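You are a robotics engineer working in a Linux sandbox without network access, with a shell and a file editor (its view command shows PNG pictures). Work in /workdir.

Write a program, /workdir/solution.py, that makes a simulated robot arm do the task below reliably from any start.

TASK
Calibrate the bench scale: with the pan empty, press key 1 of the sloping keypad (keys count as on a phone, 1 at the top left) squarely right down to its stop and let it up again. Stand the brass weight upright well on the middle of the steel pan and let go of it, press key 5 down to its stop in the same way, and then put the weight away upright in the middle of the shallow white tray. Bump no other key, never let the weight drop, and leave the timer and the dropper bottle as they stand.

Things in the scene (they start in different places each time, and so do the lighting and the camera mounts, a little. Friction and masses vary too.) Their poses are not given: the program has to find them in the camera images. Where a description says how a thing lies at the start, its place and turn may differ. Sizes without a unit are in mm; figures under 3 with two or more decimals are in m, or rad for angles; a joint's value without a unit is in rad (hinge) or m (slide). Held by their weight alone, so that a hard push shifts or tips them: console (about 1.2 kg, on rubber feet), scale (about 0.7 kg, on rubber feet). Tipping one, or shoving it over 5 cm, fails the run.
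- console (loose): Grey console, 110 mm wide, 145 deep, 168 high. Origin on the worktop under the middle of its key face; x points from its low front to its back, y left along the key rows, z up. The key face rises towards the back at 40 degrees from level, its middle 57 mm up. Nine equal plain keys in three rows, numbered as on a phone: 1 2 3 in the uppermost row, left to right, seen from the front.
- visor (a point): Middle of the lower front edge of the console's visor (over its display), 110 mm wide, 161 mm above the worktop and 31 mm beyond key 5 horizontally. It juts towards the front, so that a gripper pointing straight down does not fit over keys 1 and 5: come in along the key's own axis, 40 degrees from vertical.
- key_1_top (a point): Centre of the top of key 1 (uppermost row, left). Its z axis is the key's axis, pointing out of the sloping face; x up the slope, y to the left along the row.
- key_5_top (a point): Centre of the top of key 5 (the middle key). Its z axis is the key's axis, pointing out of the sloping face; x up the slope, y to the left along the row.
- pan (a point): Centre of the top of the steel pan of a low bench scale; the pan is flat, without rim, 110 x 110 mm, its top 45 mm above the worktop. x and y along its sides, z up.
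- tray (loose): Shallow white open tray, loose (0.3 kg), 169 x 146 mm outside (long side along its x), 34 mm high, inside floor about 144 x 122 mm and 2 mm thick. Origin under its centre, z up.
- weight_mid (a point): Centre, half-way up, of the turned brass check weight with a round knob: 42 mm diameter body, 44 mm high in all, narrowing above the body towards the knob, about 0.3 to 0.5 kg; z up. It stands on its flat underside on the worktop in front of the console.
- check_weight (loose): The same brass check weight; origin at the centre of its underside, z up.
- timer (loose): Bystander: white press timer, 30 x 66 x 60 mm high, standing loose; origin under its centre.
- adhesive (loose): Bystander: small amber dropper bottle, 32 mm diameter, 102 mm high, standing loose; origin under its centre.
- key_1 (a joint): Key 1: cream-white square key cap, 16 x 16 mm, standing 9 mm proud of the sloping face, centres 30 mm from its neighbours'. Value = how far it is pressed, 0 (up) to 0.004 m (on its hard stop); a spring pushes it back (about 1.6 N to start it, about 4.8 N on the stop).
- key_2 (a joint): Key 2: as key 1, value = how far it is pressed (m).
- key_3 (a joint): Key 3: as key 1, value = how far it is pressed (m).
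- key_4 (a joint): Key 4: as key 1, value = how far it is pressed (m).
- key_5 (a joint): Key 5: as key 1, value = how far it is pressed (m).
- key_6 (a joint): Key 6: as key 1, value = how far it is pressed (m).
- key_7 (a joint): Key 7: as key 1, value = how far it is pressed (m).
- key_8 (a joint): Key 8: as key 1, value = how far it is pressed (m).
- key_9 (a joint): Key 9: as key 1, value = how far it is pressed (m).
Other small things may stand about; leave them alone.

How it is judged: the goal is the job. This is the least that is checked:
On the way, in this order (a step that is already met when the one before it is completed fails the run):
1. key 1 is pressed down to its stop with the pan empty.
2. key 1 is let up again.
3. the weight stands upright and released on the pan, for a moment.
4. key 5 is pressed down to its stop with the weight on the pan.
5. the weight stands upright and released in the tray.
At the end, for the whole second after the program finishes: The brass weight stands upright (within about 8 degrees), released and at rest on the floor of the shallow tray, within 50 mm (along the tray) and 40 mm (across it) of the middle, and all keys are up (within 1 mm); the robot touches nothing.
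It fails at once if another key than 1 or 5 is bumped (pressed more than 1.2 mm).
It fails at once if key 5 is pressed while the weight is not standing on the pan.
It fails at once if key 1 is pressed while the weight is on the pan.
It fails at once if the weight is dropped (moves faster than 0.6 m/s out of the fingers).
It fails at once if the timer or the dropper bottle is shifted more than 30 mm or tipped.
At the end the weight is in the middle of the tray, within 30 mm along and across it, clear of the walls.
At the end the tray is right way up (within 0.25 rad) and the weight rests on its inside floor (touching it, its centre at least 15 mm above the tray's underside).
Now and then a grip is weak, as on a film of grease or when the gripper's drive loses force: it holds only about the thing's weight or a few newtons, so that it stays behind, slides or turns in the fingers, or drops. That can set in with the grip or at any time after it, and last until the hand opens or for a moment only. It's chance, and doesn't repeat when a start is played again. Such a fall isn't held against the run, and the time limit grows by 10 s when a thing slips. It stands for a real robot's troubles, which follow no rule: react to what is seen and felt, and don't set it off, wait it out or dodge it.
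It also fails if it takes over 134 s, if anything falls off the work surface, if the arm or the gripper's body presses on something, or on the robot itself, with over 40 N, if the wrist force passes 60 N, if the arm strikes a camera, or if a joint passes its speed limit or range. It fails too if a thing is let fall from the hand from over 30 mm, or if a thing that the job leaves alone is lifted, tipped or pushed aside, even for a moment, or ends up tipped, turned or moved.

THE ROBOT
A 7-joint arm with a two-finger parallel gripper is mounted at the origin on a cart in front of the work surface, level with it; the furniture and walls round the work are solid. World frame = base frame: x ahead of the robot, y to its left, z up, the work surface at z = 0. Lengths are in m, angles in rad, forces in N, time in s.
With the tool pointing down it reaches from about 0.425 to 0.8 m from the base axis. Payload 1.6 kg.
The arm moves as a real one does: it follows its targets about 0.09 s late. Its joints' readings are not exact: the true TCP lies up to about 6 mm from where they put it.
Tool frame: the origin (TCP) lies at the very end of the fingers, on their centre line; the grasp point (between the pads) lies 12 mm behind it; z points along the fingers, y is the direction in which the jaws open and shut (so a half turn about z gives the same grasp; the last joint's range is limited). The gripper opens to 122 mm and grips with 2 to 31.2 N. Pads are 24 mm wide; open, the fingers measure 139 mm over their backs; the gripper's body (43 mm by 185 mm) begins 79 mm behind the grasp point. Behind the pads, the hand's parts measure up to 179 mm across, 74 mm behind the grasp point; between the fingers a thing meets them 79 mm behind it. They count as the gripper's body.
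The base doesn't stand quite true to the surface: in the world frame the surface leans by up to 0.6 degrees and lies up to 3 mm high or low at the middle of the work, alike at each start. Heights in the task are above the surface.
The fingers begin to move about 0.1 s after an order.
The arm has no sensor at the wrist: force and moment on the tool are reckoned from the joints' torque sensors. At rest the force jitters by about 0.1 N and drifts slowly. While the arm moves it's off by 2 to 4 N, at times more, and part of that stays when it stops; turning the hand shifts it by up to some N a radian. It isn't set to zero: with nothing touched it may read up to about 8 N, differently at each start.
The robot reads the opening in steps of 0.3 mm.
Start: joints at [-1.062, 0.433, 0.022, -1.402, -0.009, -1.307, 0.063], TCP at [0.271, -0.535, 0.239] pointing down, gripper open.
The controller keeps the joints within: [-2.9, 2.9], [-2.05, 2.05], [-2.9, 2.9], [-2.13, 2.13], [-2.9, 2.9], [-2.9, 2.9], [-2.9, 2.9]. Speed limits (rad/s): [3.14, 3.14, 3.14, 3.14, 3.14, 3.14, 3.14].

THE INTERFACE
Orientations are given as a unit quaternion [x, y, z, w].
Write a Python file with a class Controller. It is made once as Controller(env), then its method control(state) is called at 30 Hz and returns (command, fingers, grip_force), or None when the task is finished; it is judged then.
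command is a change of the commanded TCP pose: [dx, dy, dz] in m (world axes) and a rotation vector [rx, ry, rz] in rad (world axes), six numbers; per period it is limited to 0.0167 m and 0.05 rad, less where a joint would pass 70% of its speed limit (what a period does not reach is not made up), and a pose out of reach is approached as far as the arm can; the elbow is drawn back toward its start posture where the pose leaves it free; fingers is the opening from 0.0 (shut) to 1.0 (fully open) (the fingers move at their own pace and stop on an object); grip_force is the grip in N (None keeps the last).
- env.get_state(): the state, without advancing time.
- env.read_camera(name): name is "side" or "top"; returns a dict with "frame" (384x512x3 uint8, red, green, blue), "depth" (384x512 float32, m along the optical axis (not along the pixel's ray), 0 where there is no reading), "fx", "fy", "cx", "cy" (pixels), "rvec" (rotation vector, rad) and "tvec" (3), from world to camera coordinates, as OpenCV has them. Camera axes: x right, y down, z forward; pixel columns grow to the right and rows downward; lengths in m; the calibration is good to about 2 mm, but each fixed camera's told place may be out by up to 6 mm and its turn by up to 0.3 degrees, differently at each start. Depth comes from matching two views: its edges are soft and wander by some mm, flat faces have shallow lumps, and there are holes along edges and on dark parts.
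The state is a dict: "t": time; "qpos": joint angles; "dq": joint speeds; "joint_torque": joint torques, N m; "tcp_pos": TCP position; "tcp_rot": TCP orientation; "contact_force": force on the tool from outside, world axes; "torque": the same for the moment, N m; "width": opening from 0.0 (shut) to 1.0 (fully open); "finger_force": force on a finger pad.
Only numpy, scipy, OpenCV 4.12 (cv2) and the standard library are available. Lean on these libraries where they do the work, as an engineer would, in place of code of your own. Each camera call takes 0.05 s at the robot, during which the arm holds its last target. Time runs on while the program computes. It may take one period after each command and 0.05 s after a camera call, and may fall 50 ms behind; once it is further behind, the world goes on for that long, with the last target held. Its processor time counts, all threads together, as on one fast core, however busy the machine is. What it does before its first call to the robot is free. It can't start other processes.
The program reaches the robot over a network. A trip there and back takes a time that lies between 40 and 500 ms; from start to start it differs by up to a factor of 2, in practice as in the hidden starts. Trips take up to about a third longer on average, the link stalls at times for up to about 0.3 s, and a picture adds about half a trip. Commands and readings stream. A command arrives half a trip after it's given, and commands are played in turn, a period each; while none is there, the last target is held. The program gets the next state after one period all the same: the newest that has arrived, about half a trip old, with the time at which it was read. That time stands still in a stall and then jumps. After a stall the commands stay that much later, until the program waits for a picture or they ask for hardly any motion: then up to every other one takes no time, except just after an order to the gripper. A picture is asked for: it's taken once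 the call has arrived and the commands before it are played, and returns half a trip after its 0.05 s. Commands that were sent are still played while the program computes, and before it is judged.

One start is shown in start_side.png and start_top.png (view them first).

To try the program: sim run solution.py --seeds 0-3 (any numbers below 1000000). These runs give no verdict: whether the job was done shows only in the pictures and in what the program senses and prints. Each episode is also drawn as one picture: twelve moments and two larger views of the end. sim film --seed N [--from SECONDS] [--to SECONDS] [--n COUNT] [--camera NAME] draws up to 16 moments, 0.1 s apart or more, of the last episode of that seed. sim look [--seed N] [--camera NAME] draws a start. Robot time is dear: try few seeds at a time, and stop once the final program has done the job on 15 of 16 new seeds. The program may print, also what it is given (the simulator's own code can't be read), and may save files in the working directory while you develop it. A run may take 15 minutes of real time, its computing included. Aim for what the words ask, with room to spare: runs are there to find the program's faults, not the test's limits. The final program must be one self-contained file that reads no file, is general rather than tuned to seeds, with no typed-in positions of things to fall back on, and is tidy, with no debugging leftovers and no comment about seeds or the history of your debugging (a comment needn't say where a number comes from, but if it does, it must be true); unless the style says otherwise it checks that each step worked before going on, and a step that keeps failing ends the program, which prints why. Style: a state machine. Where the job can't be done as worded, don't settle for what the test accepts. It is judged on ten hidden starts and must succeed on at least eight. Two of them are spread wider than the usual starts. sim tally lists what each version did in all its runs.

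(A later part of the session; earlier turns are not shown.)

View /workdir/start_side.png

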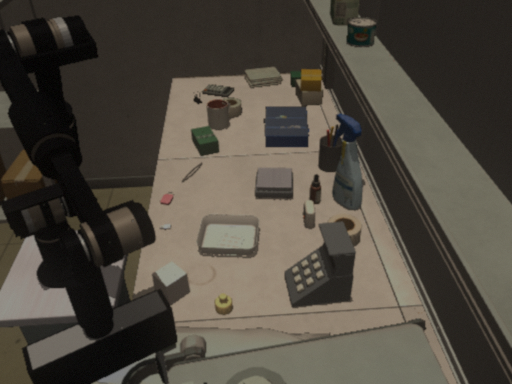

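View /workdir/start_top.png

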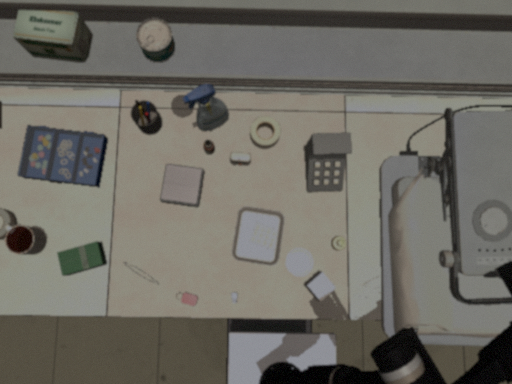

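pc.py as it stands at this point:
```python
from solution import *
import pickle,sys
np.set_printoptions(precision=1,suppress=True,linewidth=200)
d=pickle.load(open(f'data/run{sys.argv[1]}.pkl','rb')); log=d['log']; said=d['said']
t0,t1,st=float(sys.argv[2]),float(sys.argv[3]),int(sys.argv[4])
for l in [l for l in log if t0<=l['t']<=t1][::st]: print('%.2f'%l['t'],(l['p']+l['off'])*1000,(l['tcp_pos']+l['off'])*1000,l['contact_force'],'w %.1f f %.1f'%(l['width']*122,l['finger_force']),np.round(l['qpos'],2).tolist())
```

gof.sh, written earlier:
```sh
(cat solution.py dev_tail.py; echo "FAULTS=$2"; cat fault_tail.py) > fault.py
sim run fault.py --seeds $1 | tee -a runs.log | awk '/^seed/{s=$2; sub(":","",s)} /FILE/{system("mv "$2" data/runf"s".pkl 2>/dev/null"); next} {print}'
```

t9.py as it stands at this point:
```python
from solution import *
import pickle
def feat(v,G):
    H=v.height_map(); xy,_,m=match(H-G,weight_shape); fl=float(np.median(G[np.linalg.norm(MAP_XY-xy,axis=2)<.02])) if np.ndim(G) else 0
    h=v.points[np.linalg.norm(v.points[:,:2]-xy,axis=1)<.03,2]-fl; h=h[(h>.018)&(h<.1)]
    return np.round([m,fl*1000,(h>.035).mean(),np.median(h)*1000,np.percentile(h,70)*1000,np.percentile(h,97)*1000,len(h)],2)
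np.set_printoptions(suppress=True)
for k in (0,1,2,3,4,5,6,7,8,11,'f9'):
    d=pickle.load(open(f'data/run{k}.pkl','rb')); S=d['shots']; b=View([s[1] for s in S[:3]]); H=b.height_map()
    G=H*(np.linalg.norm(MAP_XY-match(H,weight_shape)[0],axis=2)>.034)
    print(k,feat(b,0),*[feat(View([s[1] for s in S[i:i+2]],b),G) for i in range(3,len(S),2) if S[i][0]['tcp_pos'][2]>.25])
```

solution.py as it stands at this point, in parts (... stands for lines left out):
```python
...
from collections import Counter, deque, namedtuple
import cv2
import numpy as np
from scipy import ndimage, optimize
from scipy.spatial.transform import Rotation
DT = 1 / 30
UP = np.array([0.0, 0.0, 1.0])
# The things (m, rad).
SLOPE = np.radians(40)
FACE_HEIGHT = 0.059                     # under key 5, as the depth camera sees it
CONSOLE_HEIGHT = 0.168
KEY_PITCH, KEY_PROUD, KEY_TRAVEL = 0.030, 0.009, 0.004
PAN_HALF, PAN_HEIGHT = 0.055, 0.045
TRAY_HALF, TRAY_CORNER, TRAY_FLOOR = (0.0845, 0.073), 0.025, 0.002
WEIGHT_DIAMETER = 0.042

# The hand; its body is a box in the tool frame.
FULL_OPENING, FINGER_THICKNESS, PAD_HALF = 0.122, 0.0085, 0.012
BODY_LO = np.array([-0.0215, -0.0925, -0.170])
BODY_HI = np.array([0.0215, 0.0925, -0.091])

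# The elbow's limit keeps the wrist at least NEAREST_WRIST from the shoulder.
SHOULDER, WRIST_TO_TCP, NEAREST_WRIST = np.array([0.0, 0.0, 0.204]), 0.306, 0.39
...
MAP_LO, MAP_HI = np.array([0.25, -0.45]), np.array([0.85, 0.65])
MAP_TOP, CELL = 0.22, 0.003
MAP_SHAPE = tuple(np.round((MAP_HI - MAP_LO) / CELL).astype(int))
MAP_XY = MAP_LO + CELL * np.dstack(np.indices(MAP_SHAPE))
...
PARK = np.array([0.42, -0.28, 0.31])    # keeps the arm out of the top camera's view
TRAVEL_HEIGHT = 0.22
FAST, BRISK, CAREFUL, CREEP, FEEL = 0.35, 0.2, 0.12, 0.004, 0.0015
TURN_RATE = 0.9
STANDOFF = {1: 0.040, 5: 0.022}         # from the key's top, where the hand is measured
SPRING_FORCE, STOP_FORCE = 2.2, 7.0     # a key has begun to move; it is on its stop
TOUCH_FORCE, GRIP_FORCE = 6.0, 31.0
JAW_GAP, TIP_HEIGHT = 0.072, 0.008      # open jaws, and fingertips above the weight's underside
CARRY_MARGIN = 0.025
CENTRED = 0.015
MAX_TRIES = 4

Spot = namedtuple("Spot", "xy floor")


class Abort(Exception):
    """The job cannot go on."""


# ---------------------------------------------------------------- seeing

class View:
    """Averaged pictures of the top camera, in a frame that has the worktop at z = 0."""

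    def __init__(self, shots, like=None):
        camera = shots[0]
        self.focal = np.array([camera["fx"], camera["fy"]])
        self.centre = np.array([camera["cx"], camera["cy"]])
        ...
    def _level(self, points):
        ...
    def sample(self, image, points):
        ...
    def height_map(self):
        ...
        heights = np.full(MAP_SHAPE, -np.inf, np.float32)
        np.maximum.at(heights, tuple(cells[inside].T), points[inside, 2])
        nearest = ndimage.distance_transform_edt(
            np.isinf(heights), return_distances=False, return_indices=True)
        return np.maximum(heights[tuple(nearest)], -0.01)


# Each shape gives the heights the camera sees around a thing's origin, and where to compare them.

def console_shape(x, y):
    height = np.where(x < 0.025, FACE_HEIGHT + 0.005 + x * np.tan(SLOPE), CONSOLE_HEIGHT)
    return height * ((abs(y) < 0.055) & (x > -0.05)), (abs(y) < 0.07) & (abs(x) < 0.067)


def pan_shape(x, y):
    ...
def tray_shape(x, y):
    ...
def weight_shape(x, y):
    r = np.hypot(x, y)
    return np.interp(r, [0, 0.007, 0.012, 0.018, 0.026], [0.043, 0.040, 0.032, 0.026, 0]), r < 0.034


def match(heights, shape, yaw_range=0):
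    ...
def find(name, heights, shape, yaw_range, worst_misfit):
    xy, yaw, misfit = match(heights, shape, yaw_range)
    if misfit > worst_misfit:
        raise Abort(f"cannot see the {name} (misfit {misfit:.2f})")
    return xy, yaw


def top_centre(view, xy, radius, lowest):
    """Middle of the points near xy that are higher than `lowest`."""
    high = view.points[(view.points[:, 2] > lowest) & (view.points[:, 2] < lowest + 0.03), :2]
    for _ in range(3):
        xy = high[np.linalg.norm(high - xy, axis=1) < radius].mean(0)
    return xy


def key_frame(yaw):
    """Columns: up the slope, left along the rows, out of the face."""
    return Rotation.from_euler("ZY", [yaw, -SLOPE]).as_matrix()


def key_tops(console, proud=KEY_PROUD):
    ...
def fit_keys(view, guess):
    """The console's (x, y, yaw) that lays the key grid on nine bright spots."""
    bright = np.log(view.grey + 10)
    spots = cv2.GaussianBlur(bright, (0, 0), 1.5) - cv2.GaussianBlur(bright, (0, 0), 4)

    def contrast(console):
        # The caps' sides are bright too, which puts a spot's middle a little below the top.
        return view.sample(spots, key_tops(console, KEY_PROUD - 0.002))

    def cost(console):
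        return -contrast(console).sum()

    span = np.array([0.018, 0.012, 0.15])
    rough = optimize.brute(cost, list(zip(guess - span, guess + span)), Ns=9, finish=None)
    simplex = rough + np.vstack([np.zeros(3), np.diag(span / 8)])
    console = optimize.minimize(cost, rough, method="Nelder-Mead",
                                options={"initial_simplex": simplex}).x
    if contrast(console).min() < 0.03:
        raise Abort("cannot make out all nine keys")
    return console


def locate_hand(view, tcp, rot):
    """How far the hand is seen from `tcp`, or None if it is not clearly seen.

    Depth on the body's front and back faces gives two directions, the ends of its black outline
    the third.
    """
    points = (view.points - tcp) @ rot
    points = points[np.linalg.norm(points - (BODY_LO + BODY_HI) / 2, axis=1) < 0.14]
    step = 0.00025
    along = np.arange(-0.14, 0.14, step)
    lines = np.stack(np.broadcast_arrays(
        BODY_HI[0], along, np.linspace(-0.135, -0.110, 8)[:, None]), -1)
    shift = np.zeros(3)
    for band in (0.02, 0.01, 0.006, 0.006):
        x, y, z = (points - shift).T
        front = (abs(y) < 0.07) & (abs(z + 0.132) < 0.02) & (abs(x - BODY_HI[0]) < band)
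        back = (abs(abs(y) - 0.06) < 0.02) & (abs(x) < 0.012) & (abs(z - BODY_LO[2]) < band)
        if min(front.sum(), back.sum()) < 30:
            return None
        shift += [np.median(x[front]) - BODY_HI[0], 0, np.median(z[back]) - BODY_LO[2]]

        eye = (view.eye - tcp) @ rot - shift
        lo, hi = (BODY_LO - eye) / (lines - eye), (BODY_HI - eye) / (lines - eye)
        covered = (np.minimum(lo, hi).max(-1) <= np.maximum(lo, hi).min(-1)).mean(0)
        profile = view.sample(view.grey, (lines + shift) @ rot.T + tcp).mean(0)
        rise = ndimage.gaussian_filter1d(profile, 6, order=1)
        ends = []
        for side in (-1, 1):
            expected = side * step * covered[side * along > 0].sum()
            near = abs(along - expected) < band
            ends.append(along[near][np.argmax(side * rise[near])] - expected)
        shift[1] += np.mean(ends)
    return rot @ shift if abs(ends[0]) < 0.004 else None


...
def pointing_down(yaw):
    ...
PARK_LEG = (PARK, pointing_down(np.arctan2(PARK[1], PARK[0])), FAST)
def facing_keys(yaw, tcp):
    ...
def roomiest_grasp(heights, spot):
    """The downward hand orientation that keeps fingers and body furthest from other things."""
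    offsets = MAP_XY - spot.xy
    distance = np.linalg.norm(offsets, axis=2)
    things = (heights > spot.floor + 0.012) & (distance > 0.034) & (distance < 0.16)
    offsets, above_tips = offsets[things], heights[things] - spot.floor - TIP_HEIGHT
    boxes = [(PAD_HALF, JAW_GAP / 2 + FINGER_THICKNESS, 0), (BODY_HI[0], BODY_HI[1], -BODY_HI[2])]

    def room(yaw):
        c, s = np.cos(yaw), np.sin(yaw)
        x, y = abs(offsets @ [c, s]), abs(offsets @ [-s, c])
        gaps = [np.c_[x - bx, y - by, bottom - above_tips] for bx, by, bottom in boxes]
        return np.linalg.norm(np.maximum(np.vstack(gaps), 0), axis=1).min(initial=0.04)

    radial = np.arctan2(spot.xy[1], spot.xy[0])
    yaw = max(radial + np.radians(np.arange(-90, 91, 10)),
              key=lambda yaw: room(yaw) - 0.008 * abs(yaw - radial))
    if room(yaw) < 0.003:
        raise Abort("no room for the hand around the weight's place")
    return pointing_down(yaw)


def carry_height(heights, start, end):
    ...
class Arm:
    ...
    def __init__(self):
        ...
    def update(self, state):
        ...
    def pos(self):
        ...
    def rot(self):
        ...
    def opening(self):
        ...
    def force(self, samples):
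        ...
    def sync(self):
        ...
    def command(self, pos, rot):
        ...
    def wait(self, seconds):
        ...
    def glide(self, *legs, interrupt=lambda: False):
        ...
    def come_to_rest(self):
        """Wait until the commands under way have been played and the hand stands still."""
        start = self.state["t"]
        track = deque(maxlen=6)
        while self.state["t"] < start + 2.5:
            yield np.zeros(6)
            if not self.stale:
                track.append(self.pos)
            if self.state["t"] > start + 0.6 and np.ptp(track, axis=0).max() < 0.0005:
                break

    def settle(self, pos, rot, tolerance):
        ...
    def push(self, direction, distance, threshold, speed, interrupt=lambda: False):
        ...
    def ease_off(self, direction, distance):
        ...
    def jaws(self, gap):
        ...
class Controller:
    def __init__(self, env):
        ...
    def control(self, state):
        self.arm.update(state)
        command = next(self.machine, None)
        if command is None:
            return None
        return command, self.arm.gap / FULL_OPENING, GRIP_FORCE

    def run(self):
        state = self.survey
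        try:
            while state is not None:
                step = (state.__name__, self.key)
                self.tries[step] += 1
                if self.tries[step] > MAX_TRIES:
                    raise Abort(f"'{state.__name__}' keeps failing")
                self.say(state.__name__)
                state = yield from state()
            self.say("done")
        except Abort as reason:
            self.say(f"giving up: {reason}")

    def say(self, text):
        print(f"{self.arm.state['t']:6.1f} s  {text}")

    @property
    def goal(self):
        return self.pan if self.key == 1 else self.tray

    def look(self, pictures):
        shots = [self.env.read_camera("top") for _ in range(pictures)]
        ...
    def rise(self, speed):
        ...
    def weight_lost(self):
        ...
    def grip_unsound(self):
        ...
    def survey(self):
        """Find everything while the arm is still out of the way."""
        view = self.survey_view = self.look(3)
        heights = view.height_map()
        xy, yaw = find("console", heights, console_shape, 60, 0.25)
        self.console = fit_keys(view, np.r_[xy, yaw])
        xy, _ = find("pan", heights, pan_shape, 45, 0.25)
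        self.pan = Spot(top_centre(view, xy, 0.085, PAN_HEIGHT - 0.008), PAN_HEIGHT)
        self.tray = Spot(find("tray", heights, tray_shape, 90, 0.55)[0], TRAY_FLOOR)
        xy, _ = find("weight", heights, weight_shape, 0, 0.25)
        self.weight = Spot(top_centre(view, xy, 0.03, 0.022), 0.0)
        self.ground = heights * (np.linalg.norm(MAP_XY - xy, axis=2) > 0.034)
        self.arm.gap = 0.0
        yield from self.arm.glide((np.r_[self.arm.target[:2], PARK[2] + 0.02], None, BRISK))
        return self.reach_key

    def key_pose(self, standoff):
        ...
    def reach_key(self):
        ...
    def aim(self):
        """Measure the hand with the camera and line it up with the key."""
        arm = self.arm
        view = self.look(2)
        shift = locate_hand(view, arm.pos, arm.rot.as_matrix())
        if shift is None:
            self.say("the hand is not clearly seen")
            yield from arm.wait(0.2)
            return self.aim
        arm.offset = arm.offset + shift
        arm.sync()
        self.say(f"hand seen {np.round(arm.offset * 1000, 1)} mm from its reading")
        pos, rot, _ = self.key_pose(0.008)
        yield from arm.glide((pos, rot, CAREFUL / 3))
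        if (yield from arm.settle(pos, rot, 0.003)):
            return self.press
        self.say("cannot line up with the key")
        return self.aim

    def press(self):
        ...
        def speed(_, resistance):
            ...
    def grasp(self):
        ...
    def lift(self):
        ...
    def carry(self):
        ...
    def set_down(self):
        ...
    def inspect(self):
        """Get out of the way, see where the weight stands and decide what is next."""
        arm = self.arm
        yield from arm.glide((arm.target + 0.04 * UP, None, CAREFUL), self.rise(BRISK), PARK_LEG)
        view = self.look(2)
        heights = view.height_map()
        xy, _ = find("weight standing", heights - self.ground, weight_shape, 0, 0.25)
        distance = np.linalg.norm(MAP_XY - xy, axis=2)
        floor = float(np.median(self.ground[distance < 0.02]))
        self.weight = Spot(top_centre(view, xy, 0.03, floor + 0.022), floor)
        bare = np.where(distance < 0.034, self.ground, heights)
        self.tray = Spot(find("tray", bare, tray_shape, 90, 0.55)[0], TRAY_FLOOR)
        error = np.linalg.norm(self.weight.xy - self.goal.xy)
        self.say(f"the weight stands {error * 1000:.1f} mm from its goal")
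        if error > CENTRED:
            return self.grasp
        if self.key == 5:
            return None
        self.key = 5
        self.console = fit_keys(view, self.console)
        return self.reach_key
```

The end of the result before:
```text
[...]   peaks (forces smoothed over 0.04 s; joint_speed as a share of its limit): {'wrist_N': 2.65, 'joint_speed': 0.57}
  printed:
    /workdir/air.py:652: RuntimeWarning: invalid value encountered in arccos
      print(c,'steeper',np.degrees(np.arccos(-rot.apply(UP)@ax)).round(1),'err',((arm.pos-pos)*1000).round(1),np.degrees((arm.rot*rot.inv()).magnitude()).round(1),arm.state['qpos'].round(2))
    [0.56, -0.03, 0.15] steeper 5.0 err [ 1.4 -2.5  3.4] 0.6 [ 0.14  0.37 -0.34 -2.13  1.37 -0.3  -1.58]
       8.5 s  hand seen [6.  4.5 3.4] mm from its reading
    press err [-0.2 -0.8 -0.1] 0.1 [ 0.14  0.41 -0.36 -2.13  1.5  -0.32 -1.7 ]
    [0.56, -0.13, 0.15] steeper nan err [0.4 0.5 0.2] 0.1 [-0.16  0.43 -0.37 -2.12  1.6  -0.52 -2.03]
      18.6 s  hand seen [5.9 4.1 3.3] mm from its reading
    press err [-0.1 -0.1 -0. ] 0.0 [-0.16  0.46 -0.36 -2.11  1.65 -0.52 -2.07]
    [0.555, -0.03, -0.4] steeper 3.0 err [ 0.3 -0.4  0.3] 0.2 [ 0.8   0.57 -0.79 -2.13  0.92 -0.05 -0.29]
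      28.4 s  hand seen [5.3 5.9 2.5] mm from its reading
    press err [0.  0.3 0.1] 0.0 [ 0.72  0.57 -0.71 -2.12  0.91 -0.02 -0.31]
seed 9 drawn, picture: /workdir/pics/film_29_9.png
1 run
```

```bash
cd /workdir; python3 - <<'E'
s=open('solution.py').read()
def rep(a,b):
    global s
    assert s.count(a)==1,a
    s=s.replace(a,b)
rep('''    """The job cannot go on."""
''','''    """The job cannot go on."""


class Unseen(Exception):
    """A picture does not show what is needed; the state is tried again."""
''')
rep('raise Abort(f"cannot see the','raise Unseen(f"cannot see the')
rep('raise Abort("cannot make out','raise Unseen("cannot make out')
a=s.index("def top_centre(");b=s.index("def key_frame(")
s=s[:a]+'''def points_around(view, xy, radius, lowest, highest):
    """The cluster of points near xy that lies between two heights."""
    layer = view.points[(view.points[:, 2] > lowest) & (view.points[:, 2] < highest)]
    for _ in range(3):
        cluster = layer[np.linalg.norm(layer[:, :2] - xy, axis=1) < radius]
        xy = cluster[:, :2].mean(0)
    return cluster


def find_pan(view, heights):
    xy, _ = find("pan", heights, pan_shape, 45, 0.25)
    top = points_around(view, xy, 0.08, PAN_HEIGHT - 0.008, PAN_HEIGHT + 0.008)
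    return Spot(top[:, :2].mean(0), PAN_HEIGHT)


def find_tray(heights):
    return Spot(find("tray", heights, tray_shape, 90, 0.55)[0], TRAY_FLOOR)


def find_weight(view, heights, ground):
    """Where the weight stands, given the height map with it and without it."""
    xy, _ = find("weight", heights - ground, weight_shape, 0, 0.3)
    floor = float(np.median(ground[within(xy, 0.02)]))
    top = points_around(view, xy, 0.03, floor + 0.018, floor + 0.06)
    # Standing, it shows mostly its shoulder; fallen over, its flank, which is higher.
    if np.median(top[:, 2]) - floor > WEIGHT_SHOULDER + 0.0045:
        raise Unseen("the weight is not standing upright")
    return Spot(top[top[:, 2] > floor + 0.022, :2].mean(0), floor)


'''+s[b:]
rep("# Each shape gives",'''def within(xy, radius):
    """The height map's cells around a place."""
    return np.linalg.norm(MAP_XY - xy, axis=2) < radius


# Each shape gives''')
rep("WEIGHT_DIAMETER = 0.042\n","WEIGHT_DIAMETER, WEIGHT_SHOULDER = 0.042, 0.027\nWEIGHT_BLOB = 0.034                     # radius that holds the weight's blurred depth image\n")
rep('''    return np.interp(r, [0, 0.007, 0.012, 0.018, 0.026], [0.043, 0.040, 0.032, 0.026, 0]), r < 0.034''','''    height = np.interp(r, [0, 0.007, 0.012, 0.018, 0.026], [0.043, 0.040, 0.032, 0.026, 0])
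    return height, r < WEIGHT_BLOB''')
rep("(distance > 0.034)","(distance > WEIGHT_BLOB)")
a=s.index('        xy, _ = find("pan", heights, pan_shape, 45, 0.25)\n        self.pan');b=s.index("        self.arm.gap = 0.0\n        yield from self.arm.glide((np.r_")
s=s[:a]+'''        self.pan, self.tray = find_pan(view, heights), find_tray(heights)
        self.weight = find_weight(view, heights, np.zeros_like(heights))
        self.ground = heights * ~within(self.weight.xy, WEIGHT_BLOB)
'''+s[b:]
a=s.index('        xy, _ = find("weight standing"');b=s.index("        error = np.linalg.norm(self.weight.xy")
s=s[:a]+'''        self.weight = find_weight(view, heights, self.ground)
        self.tray = find_tray(np.where(within(self.weight.xy, WEIGHT_BLOB), self.ground, heights))
'''+s[b:]
rep('''        self.key = 5
        self.console = fit_keys(view, self.console)
''','''        self.console = fit_keys(view, self.console)
        self.key = 5
''')
a=s.index("    def run(self)");b=s.index("    def say(")
s=s[:a]+'''    def run(self):
        state = self.survey
        try:
            while state is not None:
                name = state.__name__
                self.tries[name, self.key] += 1
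                if self.tries[name, self.key] > MAX_TRIES:
                    raise Abort(f"'{name}' keeps failing")
                self.say(name)
                try:
                    state = yield from state()
                except Unseen as trouble:
                    self.say(str(trouble))
            self.say("done")
        except Abort as reason:
            self.say(f"giving up: {reason}")

'''+s[b:]
rep('''`tcp`, or None if it is not clearly seen.''','''`tcp`.''')
rep('''< 30:
            return None''','''< 30:
            raise Unseen("cannot see the hand")''')
rep('''    return rot @ shift if abs(ends[0]) < 0.004 else None''','''    if abs(ends[1] - ends[0]) > 0.009:
        raise Unseen("the hand's outline has the wrong width")
    return rot @ shift''')
rep('''        shift = locate_hand(view, arm.pos, arm.rot.as_matrix())
        if shift is None:
            self.say("the hand is not clearly seen")
            yield from arm.wait(0.2)
            return self.aim
        arm.offset = arm.offset + shift
''','''        arm.offset = arm.offset + locate_hand(view, arm.pos, arm.rot.as_matrix())
''')
rep('''            if self.state["t"] > start + 0.6 and np.ptp(track, axis=0).max() < 0.0005:
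                break''','''            played = self.state["t"] > start + 0.6 and len(track) == track.maxlen
            if played and np.ptp(track, axis=0).max() < 0.0005:
                break''')
rep("        self.arm.gap = 0.0\n        yield from self.arm.glide((np.r_","        yield from self.arm.glide((np.r_")
open('solution.py','w').write(s)
E
cat > t10.py <<'E'
import pickle,numpy as np
src=open('solution.py').read().replace("    return rot @ shift","    print('  w',np.round((ends[1]-ends[0])*1000,1),front.sum(),back.sum(),end='')\n    return rot @ shift"); exec(src)
import sys
for k in sys.argv[1:]:
    d=pickle.load(open(f'data/run{k}.pkl','rb')); S=d['shots']; b=View([s[1] for s in S[:3]]); print(k,end='')
    for i in range(3,len(S),2):
        st=S[i+1][0]
        if st['tcp_pos'][2]<.25: locate_hand(View([s[1] for s in S[i:i+2]],b),st['tcp_pos'],Rotation.from_quat(st['tcp_rot']).as_matrix())
    print()
E
python3 t10.py 1 2 3 4 5 6 7 8 11;  bash gof.sh 10 "[('carry',0.2,'weak'),('set_down',1.2,'grease')]"; bash gof.sh 12 "[('lift',0.9,'grease'),('carry',0.9,'weak')]"
```

```text
1  w -3.2 464 233  w -3.2 431 131
2  w -3.1 424 239  w -3.2 396 204
3  w -3.4 469 245  w -3.7 441 129
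4  w -1.7 391 256  w -3.0 342 243
5  w -2.0 367 243  w -2.6 357 229
6  w -1.6 410 239  w -2.1 399 222
7  w -2.0 438 257  w -2.6 368 229
8  w -2.9 453 224  w -3.7 427 149
11  w -2.0 419 262  w -2.5 391 253  w -2.5 404 267  w -2.0 385 231  w -1.9 389 239  w -2.1 383 241
seed 10: ran (43.57 s, 0.92 s of it while the program computed)
  peaks (forces smoothed over 0.04 s; joint_speed as a share of its limit): {'wrist_N': 10.71, 'joint_speed': 0.49}
  printed:
       0.0 s  survey
       3.3 s  reach_key
       8.3 s  aim
       9.6 s  hand seen [-0.5  7.4  4.4] mm from its reading
      11.7 s  press
      16.0 s  key 1: 2.3 mm deep, 0.7 mm off its axis, gave 4.1 mm under load
      17.4 s  grasp
      25.4 s  lift
      28.0 s  carry
      29.4 s  set_down
      31.3 s  the weight has slipped out of the fingers
      31.3 s  inspect
      35.2 s  the weight is not standing upright
      35.2 s  inspect
      37.4 s  the weight is not standing upright
      37.4 s  inspect
      39.7 s  the weight is not standing upright
      39.7 s  inspect
      42.0 s  the weight is not standing upright
      42.0 s  giving up: 'inspect' keeps failing
seed 10 drawn, picture: /workdir/pics/film_30_10.png
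1 run
seed 12: ran (69.47 s, 1.93 s of it while the program computed)
  peaks (forces smoothed over 0.04 s; joint_speed as a share of its limit): {'wrist_N': 6.36, 'joint_speed': 0.58}
  printed:
       0.0 s  survey
       2.9 s  reach_key
       7.6 s  aim
       8.6 s  hand seen [-1.5  9.8  2.3] mm from its reading
      10.7 s  press
      14.5 s  key 1: 2.7 mm deep, 0.5 mm off its axis, gave 3.6 mm under load
      16.0 s  grasp
      24.4 s  lift
      26.3 s  the weight slips while it is lifted
      26.3 s  set_down
      26.9 s  the weight has slipped out of the fingers
      26.9 s  inspect
      29.7 s  the weight stands 452.7 mm from its goal
      29.7 s  grasp
      36.3 s  lift
      38.7 s  carry
      40.1 s  set_down
      41.8 s  the weight has slipped out of the fingers
      41.8 s  inspect
      45.1 s  the weight stands 324.9 mm from its goal
      45.1 s  grasp
      53.1 s  no firm grip on the weight
      53.1 s  inspect
      56.5 s  the weight stands 325.2 mm from its goal
      56.5 s  grasp
      64.5 s  no firm grip on the weight
      64.5 s  inspect
      67.9 s  the weight is not standing upright
      67.9 s  giving up: 'inspect' keeps failing
seed 12 drawn, picture: /workdir/pics/film_31_12.png
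1 run
```

```bash
cd /workdir; cat > sv2.py <<'E'
from solution import *
import pickle,sys
from scipy.interpolate import griddata
rows=[]
for arg in sys.argv[1:]:
  k,idx=arg.split(':'); i2=[]
  d=pickle.load(open(f'data/run{k}.pkl','rb')); b=View([s[1] for s in d['shots'][:3]]); H=b.height_map(); G=H*~within(match(H,weight_shape)[0],.034)
  for i in map(int,idx.split(',')):
    v=View([s[1] for s in d['shots'][i:i+2]],b); c=match(v.height_map()-G,weight_shape)[0]; print(k,c); x,y=np.mgrid[.06:-.06:-.0003,.045:-.045:-.0003]; P=np.dstack([x+c[0],y+c[1],0*x+.025])
    rgb=np.mean([s[1]['frame'] for s in d['shots'][i:i+2]],0)
    i2.append(np.clip(np.dstack([v.sample(rgb[...,c],P) for c in(2,1,0)])*1.5,0,255).astype(np.uint8)[:400,:300])
    q=v.points[np.linalg.norm(v.points[:,:2]-c,axis=1)<.09]; h=griddata(q[:,:2],q[:,2],P[...,:2],fill_value=0)
    i2.append(cv2.applyColorMap(np.clip(h/.05*255,0,255).astype(np.uint8),cv2.COLORMAP_TURBO)[:400,:300])
  rows.append(np.hstack(i2))
cv2.imwrite('pics/g.png',np.vstack(rows))
E
python3 sv2.py f10:5,7,9 f12:7,9,11;  python3 pc.py f10 28.3 30 3 | cut -c1-95;python3 pc.py f12 39.5 41 3 | cut -c1-95; python3 pc.py f12 52 53.2 5 | cut -c1-95; sim film --seed 10 --from 28.5 --to 30 --n 12 --camera side
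```

View /workdir/pics/g.png

```text
f10 [0.565 0.081]
f10 [0.565 0.081]
f10 [0.562 0.081]
f12 [ 0.46 -0.03]
f12 [ 0.46 -0.03]
f12 [ 0.46 -0.03]
28.31 [527.9 -14.7  84.9] [528.1 -30.5  87.5] [ 2.2  3.9 -0.2] w 41.1 f 31.0 [0.03, 0.46, -0.06
28.40 [528.6   2.7  84.9] [528.2 -30.6  87.6] [ 2.2  4.1 -0.5] w 41.1 f 31.0 [0.03, 0.46, -0.06
28.52 [529.4  22.5  84.9] [528.3 -30.7  87.6] [ 2.3  4.  -0.7] w 41.1 f 31.0 [0.03, 0.46, -0.06
28.57 [530.3  42.5  84.9] [528.3 -30.7  87.6] [ 2.3  4.2 -0.7] w 41.1 f 31.0 [0.03, 0.46, -0.05
28.73 [531.1  62.5  84.9] [528.7 -29.3  87.9] [ 2.   4.1 -1.5] w 41.6 f 2.0 [0.03, 0.46, -0.05,
28.76 [532.   82.4  84.9] [529.  -28.7  88. ] [ 1.6  3.8 -0.8] w 41.6 f 2.0 [0.03, 0.46, -0.05,
28.93 [532.8 102.4  84.9] [531.9  -4.5  89.1] [ 0.5  2.2 -0.5] w 41.6 f 2.0 [0.07, 0.46, -0.04,
28.99 [533.6 122.4  84.9] [533.1  16.6  88.3] [ 2.1  2.8 -0.6] w 41.6 f 2.0 [0.09, 0.46, -0.02,
29.06 [534.5 142.4  84.9] [533.2  36.4  88.2] [ 0.7  2.6 -1.1] w 41.6 f 2.0 [0.12, 0.46, -0.01,
29.15 [535.3 162.4  84.9] [532.2  54.7  87.6] [ 1.1  2.7 -0.4] w 41.4 f 2.0 [0.15, 0.46, -0.0, 
29.32 [536.2 182.3  84.9] [530.7  81.3  90.3] [0.6 1.3 1.9] w 21.7 f 0.0 [0.19, 0.46, 0.01, -1.
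29.43 [536.4 189.   84.9] [536.7 100.4  91.9] [2.8 2.3 3.9] w 2.8 f 0.0 [0.22, 0.46, 0.02, -1.7
29.52 [536.4 189.   84.9] [534.7 120.5  90.6] [1.4 3.5 2.2] w 0.5 f 0.0 [0.25, 0.47, 0.03, -1.7
29.62 [536.4 189.   84.9] [533.5 138.7  89.2] [1.1 2.3 2.9] w 0.5 f 0.0 [0.27, 0.48, 0.04, -1.7
29.72 [536.4 189.   84.9] [534.9 158.4  88.4] [1.2 1.5 2.2] w 0.5 f 0.0 [0.3, 0.49, 0.05, -1.74
29.81 [536.4 189.   84.9] [535.9 175.8  87.8] [1. 2. 2.] w 0.5 f 0.0 [0.32, 0.5, 0.06, -1.73, -
29.90 [536.4 189.   84.9] [537.8 192.6  87.2] [2.8 4.8 1.9] w 0.5 f 0.0 [0.34, 0.5, 0.07, -1.72
39.52 [503.4 -43.6  83.4] [ 486.  -124.5   84.3] [ 0.1  3.  -4.2] w 41.1 f 31.0 [-0.18, 0.42, -
39.63 [508.1 -24.2  83.4] [492.3 -94.   83.6] [ 1.6  2.6 -4.9] w 41.1 f 31.0 [-0.13, 0.42, -0.0
39.73 [512.8  -4.8  83.4] [497.2 -73.7  83.6] [ 0.9  2.8 -5.8] w 41.1 f 31.0 [-0.1, 0.42, 0.0, 
39.84 [517.5  14.7  83.4] [500.7 -55.3  83.3] [ 1.1  1.7 -6. ] w 41.1 f 31.0 [-0.07, 0.42, 0.01
39.92 [522.2  34.1  83.4] [502.2 -42.1  83.4] [ 1.3  1.4 -4.8] w 41.6 f 2.0 [-0.05, 0.42, 0.02,
40.03 [527.   53.5  83.4] [506.5 -24.1  85.3] [ 0.3  1.6 -1.4] w 22.4 f 0.0 [-0.02, 0.42, 0.03,
40.13 [528.5  60.   83.4] [514.6  -5.8  87.4] [1.8 2.8 0.1] w 2.8 f 0.0 [0.0, 0.42, 0.04, -1.86
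40.23 [528.5  60.   83.4] [518.5  13.6  86.8] [ 0.6  2.1 -0.1] w 0.5 f 0.0 [0.03, 0.42, 0.05, -
40.31 [528.5  60.   83.4] [520.1  27.8  85.8] [ 0.1  1.1 -1.4] w 0.5 f 0.0 [0.05, 0.43, 0.06, -
40.44 [528.5  60.   83.4] [526.6  53.8  84.2] [ 1.9  1.  -1.4] w 0.5 f 0.0 [0.09, 0.45, 0.07, -
40.53 [528.5  60.   83.4] [529.9  66.   83.6] [ 2.9  2.3 -0.8] w 0.5 f 0.0 [0.11, 0.45, 0.08, -
40.63 [528.5  60.   83.4] [527.6  60.3  83. ] [1.2 3.4 0.2] w 0.5 f 0.0 [0.1, 0.45, 0.07, -1.81
40.73 [528.5  60.   83.4] [527.6  56.6  82.8] [ 1.2  3.9 -0. ] w 0.5 f 0.0 [0.1, 0.45, 0.07, -1
40.83 [528.5  60.   83.4] [527.6  57.   82.8] [ 1.1  4.7 -1.2] w 0.5 f 0.0 [0.1, 0.45, 0.06, -1
40.94 [528.5  60.   83.4] [527.8  59.3  82.8] [ 0.8  5.1 -1.3] w 0.5 f 0.0 [0.11, 0.45, 0.06, -
52.00 [458.3 -20.8   8.1] [458.2 -20.8   8.1] [ 0.6  2.7 -0.1] w 58.5 f 0.0 [0.04, 0.48, -0.05,
52.14 [458.3 -20.8   8.1] [458.  -21.1   8.2] [ 0.7  3.3 -0.5] w 51.9 f 31.0 [0.04, 0.48, -0.05
52.32 [458.3 -20.8   8.1] [458.1 -21.1   8.2] [ 0.6  3.4 -0.3] w 51.9 f 31.0 [0.05, 0.48, -0.05
52.48 [458.3 -20.8   8.1] [458.1 -21.1   8.2] [ 0.3  3.4 -0.3] w 51.9 f 31.0 [0.05, 0.48, -0.05
52.63 [458.3 -20.8   8.1] [458.2 -21.1   8.2] [ 0.1  3.3 -0.7] w 51.9 f 31.0 [0.05, 0.48, -0.06
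52.83 [458.3 -20.8   8.1] [459.9 -20.6   8.5] [ 0.8  3.4 -2. ] w 68.6 f 0.0 [0.05, 0.48, -0.06,
52.97 [458.3 -20.8   8.1] [459.6 -20.4   8.6] [ 0.7  3.  -1.6] w 71.9 f 0.0 [0.05, 0.48, -0.06,
53.17 [458.3 -20.8   8.2] [459.3 -20.6   8.6] [ 0.6  3.5 -1.3] w 72.1 f 0.0 [0.05, 0.48, -0.06,
picture: /workdir/pics/part_1_10.png
```

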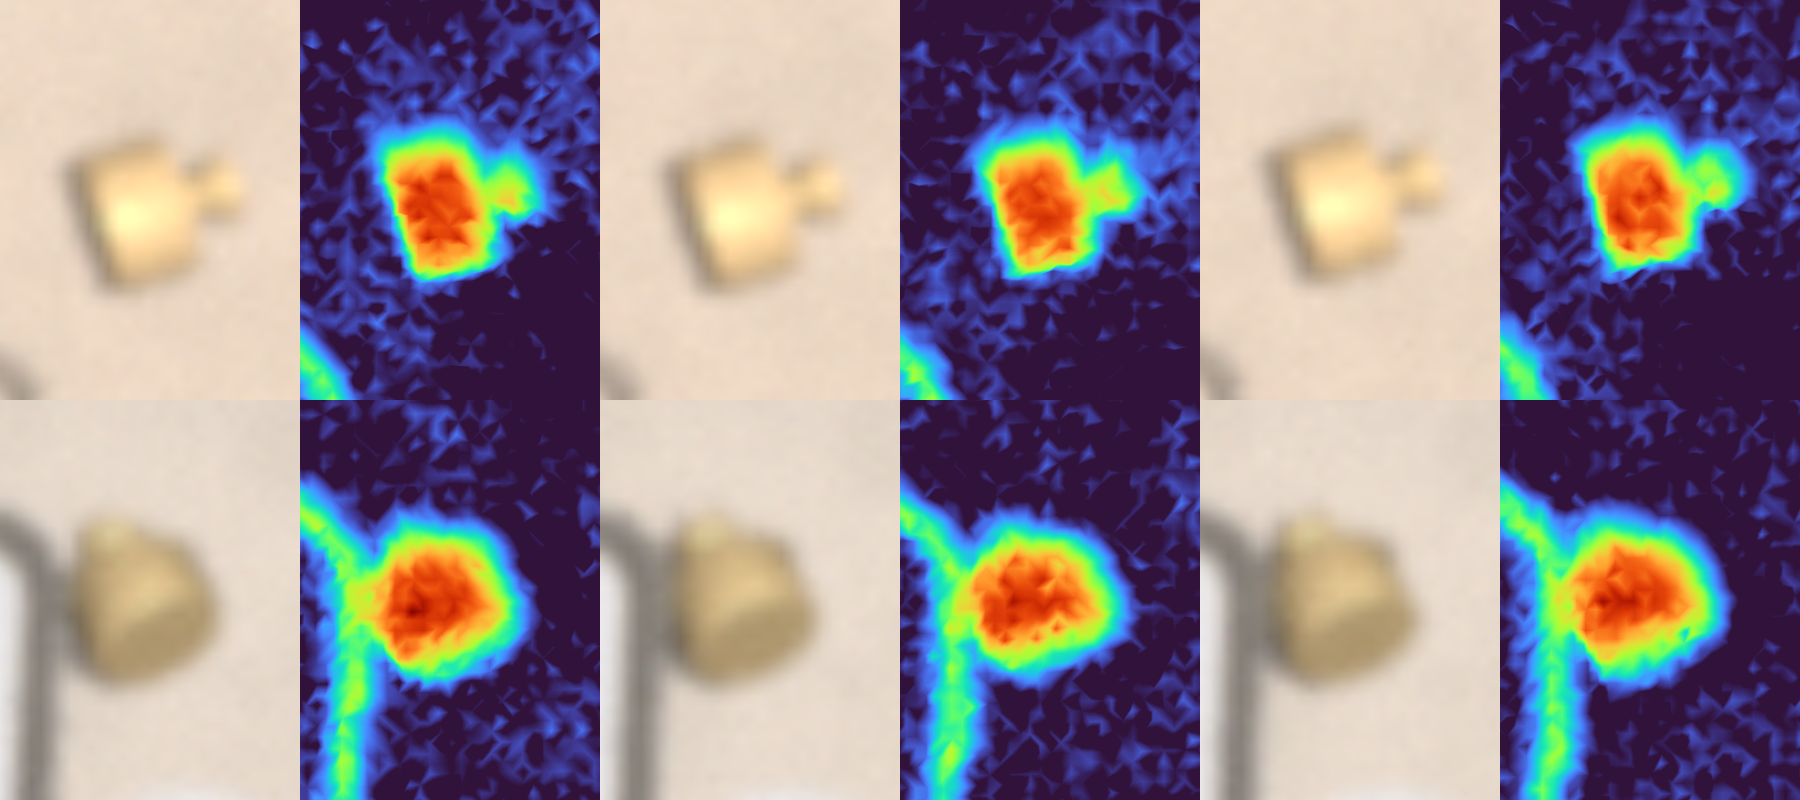

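```bash
cd /workdir; cat > t9.py <<'E'
from solution import *
import pickle
def feat(v,G):
    H=v.height_map(); xy,_,m=match(H-G,weight_shape); fl=float(np.median(G[within(xy,.02)]))
    h=H[within(xy,.03)&(G<fl+.025)]-fl
    return tuple(int((h>t).sum()*9) for t in(.034,.036))
for k in (0,1,2,3,4,5,6,7,8,11,'f9','f10','f12'):
    d=pickle.load(open(f'data/run{k}.pkl','rb')); S=d['shots']; b=View([s[1] for s in S[:3]]); H=b.height_map()
    G=H*~within(match(H,weight_shape)[0],.034)
    print(k,feat(b,0*G),*[feat(View([s[1] for s in S[i:i+2]],b),G) for i in range(3,len(S),2) if S[i][0]['tcp_pos'][2]>.25])
E
python3 t9.py
```

```text
0 (297, 243) (387, 297) (306, 261)
1 (333, 279) (279, 216) (252, 207)
2 (360, 297) (342, 306) (315, 270)
3 (306, 234) (315, 252) (369, 261)
4 (297, 270) (315, 279) (288, 252)
5 (306, 207) (279, 225) (405, 324)
6 (324, 243) (342, 297) (324, 270)
7 (315, 261) (306, 243) (288, 252)
8 (279, 243) (324, 252) (378, 342)
11 (324, 288) (315, 252) (405, 288)
f9 (207, 198) (288, 252) (774, 693) (828, 738) (783, 702)
f10 (333, 243) (522, 405) (540, 441) (522, 477) (477, 423)
f12 (279, 234) (306, 252) (756, 639) (702, 513) (729, 621)
```

```bash
cd /workdir; python3 - <<'E'
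s=open('t9.py').read()
a=s.index("    h=H[within");b=s.index("for k in")
s=s[:a]+'''    free=ndimage.maximum_filter(G,3)<fl+.012
    top=points_around(v,xy,.03,fl+.018,fl+.06); ij=tuple(np.round((top[:,:2]-MAP_LO)/CELL).astype(int).T); t=top[free[ij]]; h=t[:,2]-fl
    c=t[:,:2].mean(0); r=np.linalg.norm(t[:,:2]-c,axis=1)
    return round(float(np.median(h))*1000,1), round(float(np.percentile(h[(r>.012)&(r<.019)],80))*1000,1)
'''+s[b:]
exec(s)
E
```

```text
0 (27.2, 27.9) (28.0, 29.0) (28.5, 28.2)
1 (27.1, 29.7) (27.0, 27.3) (27.6, 26.9)
2 (29.1, 29.7) (27.5, 28.2) (28.1, 28.5)
3 (27.7, 28.0) (27.1, 28.1) (27.5, 27.5)
4 (26.5, 27.7) (27.2, 28.2) (26.5, 27.1)
5 (26.5, 27.0) (27.2, 27.7) (27.8, 28.9)
6 (28.3, 28.3) (27.0, 28.4) (27.3, 28.1)
7 (26.9, 27.8) (27.7, 27.7) (26.8, 27.2)
8 (25.8, 27.8) (26.9, 27.9) (28.2, 29.9)
11 (27.0, 28.1) (26.8, 27.0) (27.6, 29.2)
f9 (27.3, 27.4) (28.1, 28.0) (34.4, 38.2) (34.9, 38.0) (34.1, 38.0)
f10 (27.2, 27.6) (32.9, 35.3) (32.4, 35.7) (32.8, 36.0) (32.6, 34.6)
f12 (26.0, 28.0) (28.1, 27.6) (34.2, 35.5) (34.2, 34.3) (33.9, 36.4)
```

```bash
cd /workdir; python3 - <<'E'
s=open('solution.py').read()
a=s.index("    # Standing, it shows mostly");b=s.index("def key_frame(")
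s=s[:a]+'''    taken = ndimage.maximum_filter(ground, 3) > floor + 0.012
    top = top[ndimage.map_coordinates(taken, ((top[:, :2] - MAP_LO) / CELL).T, order=0) == 0]
    # Standing, it shows a level shoulder round the knob; fallen over, its flank is higher there.
    radius = np.linalg.norm(top[:, :2] - top[:, :2].mean(0), axis=1)
    ring = top[(radius > 0.012) & (radius < 0.019), 2] - floor
    if len(ring) < 10 or np.percentile(ring, 80) > WEIGHT_SHOULDER + 0.005:
        raise Unseen("the weight is not standing upright")
    return Spot(top[top[:, 2] > floor + 0.022, :2].mean(0), floor)


'''+s[b:]
open('solution.py','w').write(s)
s=open('t9.py').read()
a=s.index("    H=v.height_map(); xy");b=s.index("for k in")
exec(s[:a]+'''    try: return np.round(find_weight(v,v.height_map(),G).xy,3).tolist()
    except Unseen as e: return 'FALLEN'
'''+s[b:])
E
sed -n '/^class Controller/,$p' solution.py; awk 'length>100' solution.py; sim run solution.py --seeds 100-103 | tee -a final.log | grep -Ev ' s  (survey|reach_key|aim|press|grasp|lift|carry|set_down|inspect)$'
```

```text
0 [0.4, -0.154] [0.51, 0.35] [0.518, 0.117]
1 [0.477, -0.203] [0.467, 0.384] [0.461, 0.137]
2 [0.484, -0.024] [0.447, 0.383] [0.575, 0.148]
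3 [0.485, -0.103] [0.487, 0.405] [0.474, 0.247]
4 [0.536, -0.017] [0.51, 0.306] [0.452, 0.104]
5 [0.44, -0.063] [0.508, 0.14] [0.516, 0.339]
6 [0.428, -0.036] [0.498, 0.238] [0.57, 0.426]
7 [0.439, -0.102] [0.393, 0.291] [0.437, 0.116]
8 [0.514, -0.167] [0.421, 0.084] [0.5, 0.308]
11 [0.517, -0.217] [0.535, 0.207] [0.507, 0.427]
f9 [0.441, 0.037] [0.438, 0.039] FALLEN FALLEN FALLEN
f10 [0.527, -0.031] FALLEN FALLEN FALLEN FALLEN
f12 [0.496, -0.178] [0.475, -0.16] FALLEN FALLEN FALLEN
class Controller:
    def __init__(self, env):
        cv2.setNumThreads(1)
        self.env = env
        self.arm = Arm()
        self.tries = Counter()
        self.key = 1                # the key of the present half of the job
        self.landing = None         # where the weight in the hand is to be set down
        self.survey_view = None
        self.ground = None          # height map without the weight
        self.console = self.pan = self.tray = self.weight = None
        self.machine = self.run()

    def control(self, state):
        self.arm.update(state)
        command = next(self.machine, None)
        if command is None:
            return None
        return command, self.arm.gap / FULL_OPENING, GRIP_FORCE

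    def run(self):
        state = self.survey
        try:
            while state is not None:
                name = state.__name__
                self.tries[name, self.key] += 1
                if self.tries[name, self.key] > MAX_TRIES:
                    raise Abort(f"'{name}' keeps failing")
                self.say(name)
                try:
                    state = yield from state()
                except Unseen as trouble:
                    self.say(str(trouble))
            self.say("done")
        except Abort as reason:
            self.say(f"giving up: {reason}")

    def say(self, text):
        print(f"{self.arm.state['t']:6.1f} s  {text}")

    @property
    def goal(self):
        return self.pan if self.key == 1 else self.tray

    def look(self, pictures):
        shots = [self.env.read_camera("top") for _ in range(pictures)]
        self.arm.update(self.env.get_state())
        return View(shots, self.survey_view)

    def rise(self, speed):
        """The leg that takes the hand straight up to travelling height."""
        x, y, z = self.arm.target
        return [x, y, max(z, TRAVEL_HEIGHT)], None, speed

    def weight_lost(self):
        return self.arm.opening < 0.006

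    def grip_unsound(self):
        """The fingers are not squeezing the weight's body firmly."""
        return (abs(self.arm.opening - WEIGHT_DIAMETER) > 0.004
                or self.arm.state["finger_force"] < GRIP_FORCE / 3)

    # States.

    def survey(self):
        """Find everything while the arm is still out of the way."""
        view = self.survey_view = self.look(3)
        heights = view.height_map()
        xy, yaw = find("console", heights, console_shape, 60, 0.25)
        self.console = fit_keys(view, np.r_[xy, yaw])
        self.pan, self.tray = find_pan(view, heights), find_tray(heights)
        self.weight = find_weight(view, heights, np.zeros_like(heights))
        self.ground = heights * ~within(self.weight.xy, WEIGHT_BLOB)
        yield from self.arm.glide((np.r_[self.arm.target[:2], PARK[2] + 0.02], None, BRISK))
        return self.reach_key

    def key_pose(self, standoff):
        """The pose on the present key's axis, and that axis."""
        axis = key_frame(self.console[2])[:, 2]
        top = key_tops(self.console)[self.key - 1]
        rot = facing_keys(self.console[2], top + STANDOFF[self.key] * axis)
        return top + standoff * axis, rot, axis

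    def reach_key(self):
        """Bring the shut fingers down in front of the visor, onto the key's axis."""
        arm = self.arm
        arm.gap = 0.0
        pos, rot, _ = self.key_pose(STANDOFF[self.key])
        above = np.r_[pos[:2], TRAVEL_HEIGHT + 0.03]
        yield from arm.glide(PARK_LEG, (above, rot, FAST), (pos, None, CAREFUL * 0.8))
        yield from arm.come_to_rest()
        return self.aim

    def aim(self):
        """Measure the hand with the camera and line it up with the key."""
        arm = self.arm
        view = self.look(2)
        arm.offset = arm.offset + locate_hand(view, arm.pos, arm.rot.as_matrix())
        arm.sync()
        self.say(f"hand seen {np.round(arm.offset * 1000, 1)} mm from its reading")
        pos, rot, _ = self.key_pose(0.008)
        yield from arm.glide((pos, rot, CAREFUL / 3))
        if (yield from arm.settle(pos, rot, 0.003)):
            return self.press
        self.say("cannot line up with the key")
        return self.aim

    def press(self):
        """Push the key until its stop is felt, and back out the same way."""
        arm = self.arm
        top, _, axis = self.key_pose(0)
        spring_felt_at = arm.pos

        def speed(_, resistance):
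            nonlocal spring_felt_at
            if resistance > SPRING_FORCE:
                return FEEL
            spring_felt_at = arm.pos
            return CREEP

        stopped = yield from arm.push(-axis, (arm.pos - top) @ axis + 0.012, STOP_FORCE, speed)
        depth, give = (top - arm.pos) @ axis, (spring_felt_at - arm.pos) @ axis
        aside = np.linalg.norm(arm.pos + depth * axis - top)
        self.say(f"key {self.key}: {depth * 1000:.1f} mm deep, {aside * 1000:.1f} mm off its axis, "
                 f"gave {give * 1000:.1f} mm under load")
        yield from arm.ease_off(axis, 0.012)
        yield from arm.glide((self.key_pose(STANDOFF[self.key])[0], None, CAREFUL / 2))
        if not stopped or give < KEY_TRAVEL / 4 or abs(depth - KEY_TRAVEL) > 0.005:
            self.say("that was not the key's stop")
            yield from arm.come_to_rest()
            return self.aim
        return self.grasp

    def grasp(self):
        """Come down round the weight's body and grip it."""
        arm, weight = self.arm, self.weight
        rot = roomiest_grasp(self.ground, weight)
        grip = np.r_[weight.xy, weight.floor + TIP_HEIGHT]
        hover = grip + 0.055 * UP
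        yield from arm.glide(self.rise(CAREFUL))
        arm.gap = JAW_GAP
        yield from arm.glide((np.r_[weight.xy, TRAVEL_HEIGHT], rot, FAST), (hover, None, BRISK))
        if not (yield from arm.settle(hover, rot, 0.008)):
            raise Abort("cannot reach the weight")
        free = arm.force(10)
        down = yield from arm.glide(
            (grip + 0.04 * UP, rot, CAREFUL / 2), (grip + 0.01 * UP, None, CAREFUL / 2),
            (grip, None, CAREFUL / 6), interrupt=lambda: (arm.force(2) - free)[2] > 10)
        if down:
            yield from arm.come_to_rest()
            yield from arm.jaws(0.0)
            if not self.grip_unsound():
                return self.lift
            yield from arm.jaws(JAW_GAP)
        self.say("no firm grip on the weight")
        return self.inspect

    def lift(self):
        """Raise the weight no higher than its way needs; put it back if it slips."""
        arm, start = self.arm, self.arm.target
        height = max(carry_height(self.ground, start[:2], self.goal.xy), start[2] + 0.03)
        yield from arm.glide((np.r_[start[:2], height], None, CAREFUL / 2),
                             interrupt=self.grip_unsound)
        yield from arm.come_to_rest()
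        if not self.grip_unsound():
            return self.carry
        self.say("the weight slips while it is lifted")
        self.landing = self.weight
        return self.set_down

    def carry(self):
        """Take the weight to just above its goal."""
        arm = self.arm
        self.landing = goal = self.goal
        rot = roomiest_grasp(self.ground, goal)
        hover = np.r_[goal.xy, goal.floor + TIP_HEIGHT + 0.03]
        yield from arm.glide((np.r_[goal.xy, arm.target[2]], rot, BRISK),
                             (hover, None, CAREFUL / 2), interrupt=self.weight_lost)
        return self.set_down

    def set_down(self):
        """Lower the weight until it is felt to stand, then let go."""
        arm, spot = self.arm, self.landing
        yield from arm.come_to_rest()
        arm.sync()
        drop = arm.target[2] - spot.floor - TIP_HEIGHT
        landed = yield from arm.push(
            -UP, drop + 0.014, TOUCH_FORCE,
            lambda gone, _: 4 * CREEP if gone < drop - 0.002 else CREEP, self.weight_lost)
        if self.weight_lost():
            self.say("the weight has slipped out of the fingers")
            return self.inspect
        if not landed:
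            raise Abort("nothing is felt under the weight")
        self.say(f"touched down with the fingertips {(arm.pos[2] - spot.floor) * 1000:.1f} mm up")
        yield arm.command(np.r_[arm.target[:2], arm.pos[2] + 0.001], arm.target_rot)
        yield from arm.wait(0.3)
        yield from arm.jaws(JAW_GAP)
        if arm.opening < JAW_GAP - 0.01:
            raise Abort("the fingers do not open")
        return self.inspect

    def inspect(self):
        """Get out of the way, see where the weight stands and decide what is next."""
        arm = self.arm
        yield from arm.glide((arm.target + 0.04 * UP, None, CAREFUL), self.rise(BRISK), PARK_LEG)
        view = self.look(2)
        heights = view.height_map()
        self.weight = find_weight(view, heights, self.ground)
        self.tray = find_tray(np.where(within(self.weight.xy, WEIGHT_BLOB), self.ground, heights))
        error = np.linalg.norm(self.weight.xy - self.goal.xy)
        self.say(f"the weight stands {error * 1000:.1f} mm from its goal")
        if error > CENTRED:
            return self.grasp
        if self.key == 5:
            return None
        self.console = fit_keys(view, self.console)
        self.key = 5
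        return self.reach_key
            if np.linalg.norm(self.pos - pos) < tolerance and (self.rot * rot.inv()).magnitude() < 0.03:
seed 100: ran (72.98 s, 1.5 s of it while the program computed)
  peaks (forces smoothed over 0.04 s; joint_speed as a share of its limit): {'wrist_N': 10.56, 'joint_speed': 0.51}
  printed:
       8.1 s  hand seen [-3.8 -0.4  3.1] mm from its reading
      13.8 s  key 1: 2.6 mm deep, 0.5 mm off its axis, gave 2.8 mm under load
      31.6 s  touched down with the fingertips 7.4 mm up
      36.4 s  the weight stands 4.3 mm from its goal
      41.9 s  hand seen [-3.1 -3.7  2.9] mm from its reading
      47.5 s  key 5: 3.4 mm deep, 0.1 mm off its axis, gave 3.4 mm under load
      65.6 s  touched down with the fingertips 5.4 mm up
      71.2 s  the weight stands 4.3 mm from its goal
      71.2 s  done
seed 101: ran (76.28 s, 1.47 s of it while the program computed)
  peaks (forces smoothed over 0.04 s; joint_speed as a share of its limit): {'wrist_N': 12.42, 'joint_speed': 0.37}
  printed:
       9.5 s  hand seen [-0.2  3.1  2.8] mm from its reading
      15.0 s  key 1: 3.2 mm deep, 0.1 mm off its axis, gave 2.5 mm under load
      32.7 s  touched down with the fingertips 8.1 mm up
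      38.7 s  the weight stands 2.0 mm from its goal
      44.3 s  hand seen [0.9 1.9 2.8] mm from its reading
      50.2 s  key 5: 3.5 mm deep, 0.2 mm off its axis, gave 4.1 mm under load
      68.0 s  touched down with the fingertips 6.6 mm up
      74.4 s  the weight stands 4.4 mm from its goal
      74.4 s  done
seed 102: ran (68.6 s, 1.14 s of it while the program computed)
  peaks (forces smoothed over 0.04 s; joint_speed as a share of its limit): {'wrist_N': 10.58, 'joint_speed': 0.7}
  printed:
      10.1 s  hand seen [4.6 8.8 1.7] mm from its reading
      16.3 s  key 1: 3.8 mm deep, 0.1 mm off its axis, gave 4.1 mm under load
      35.6 s  touched down with the fingertips 7.7 mm up
      41.5 s  the weight stands 2.7 mm from its goal
      47.2 s  hand seen [4.8 7.8 2. ] mm from its reading
      51.5 s  cannot line up with the key
      52.7 s  hand seen [4.3 7.8 1.9] mm from its reading
      56.7 s  cannot line up with the key
      58.0 s  hand seen [4.4 8.2 2.9] mm from its reading
      61.9 s  cannot line up with the key
      63.1 s  hand seen [4.3 8.3 2. ] mm from its reading
      66.9 s  cannot line up with the key
      66.9 s  giving up: 'aim' keeps failing
seed 103: ran (73.49 s, 1.48 s of it while the program computed)
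  peaks (forces smoothed over 0.04 s; joint_speed as a share of its limit): {'wrist_N': 11.27, 'joint_speed': 0.54}
  printed:
       8.8 s  hand seen [-0.5 13.5  3.6] mm from its reading
      14.4 s  key 1: 2.2 mm deep, 0.5 mm off its axis, gave 2.8 mm under load
      31.7 s  touched down with the fingertips 8.5 mm up
      36.7 s  the weight stands 2.0 mm from its goal
      42.5 s  hand seen [ 0.8 15.   2.2] mm from its reading
      48.6 s  key 5: 3.9 mm deep, 0.6 mm off its axis, gave 4.1 mm under load
      65.6 s  touched down with the fingertips 8.0 mm up
      71.7 s  the weight stands 1.8 mm from its goal
      71.7 s  done
seed 100 drawn, picture: /workdir/pics/film_35_100.png
seed 101 drawn, picture: /workdir/pics/film_35_101.png
seed 102 drawn, picture: /workdir/pics/film_35_102.png
seed 103 drawn, picture: /workdir/pics/film_35_103.png
4 run
```

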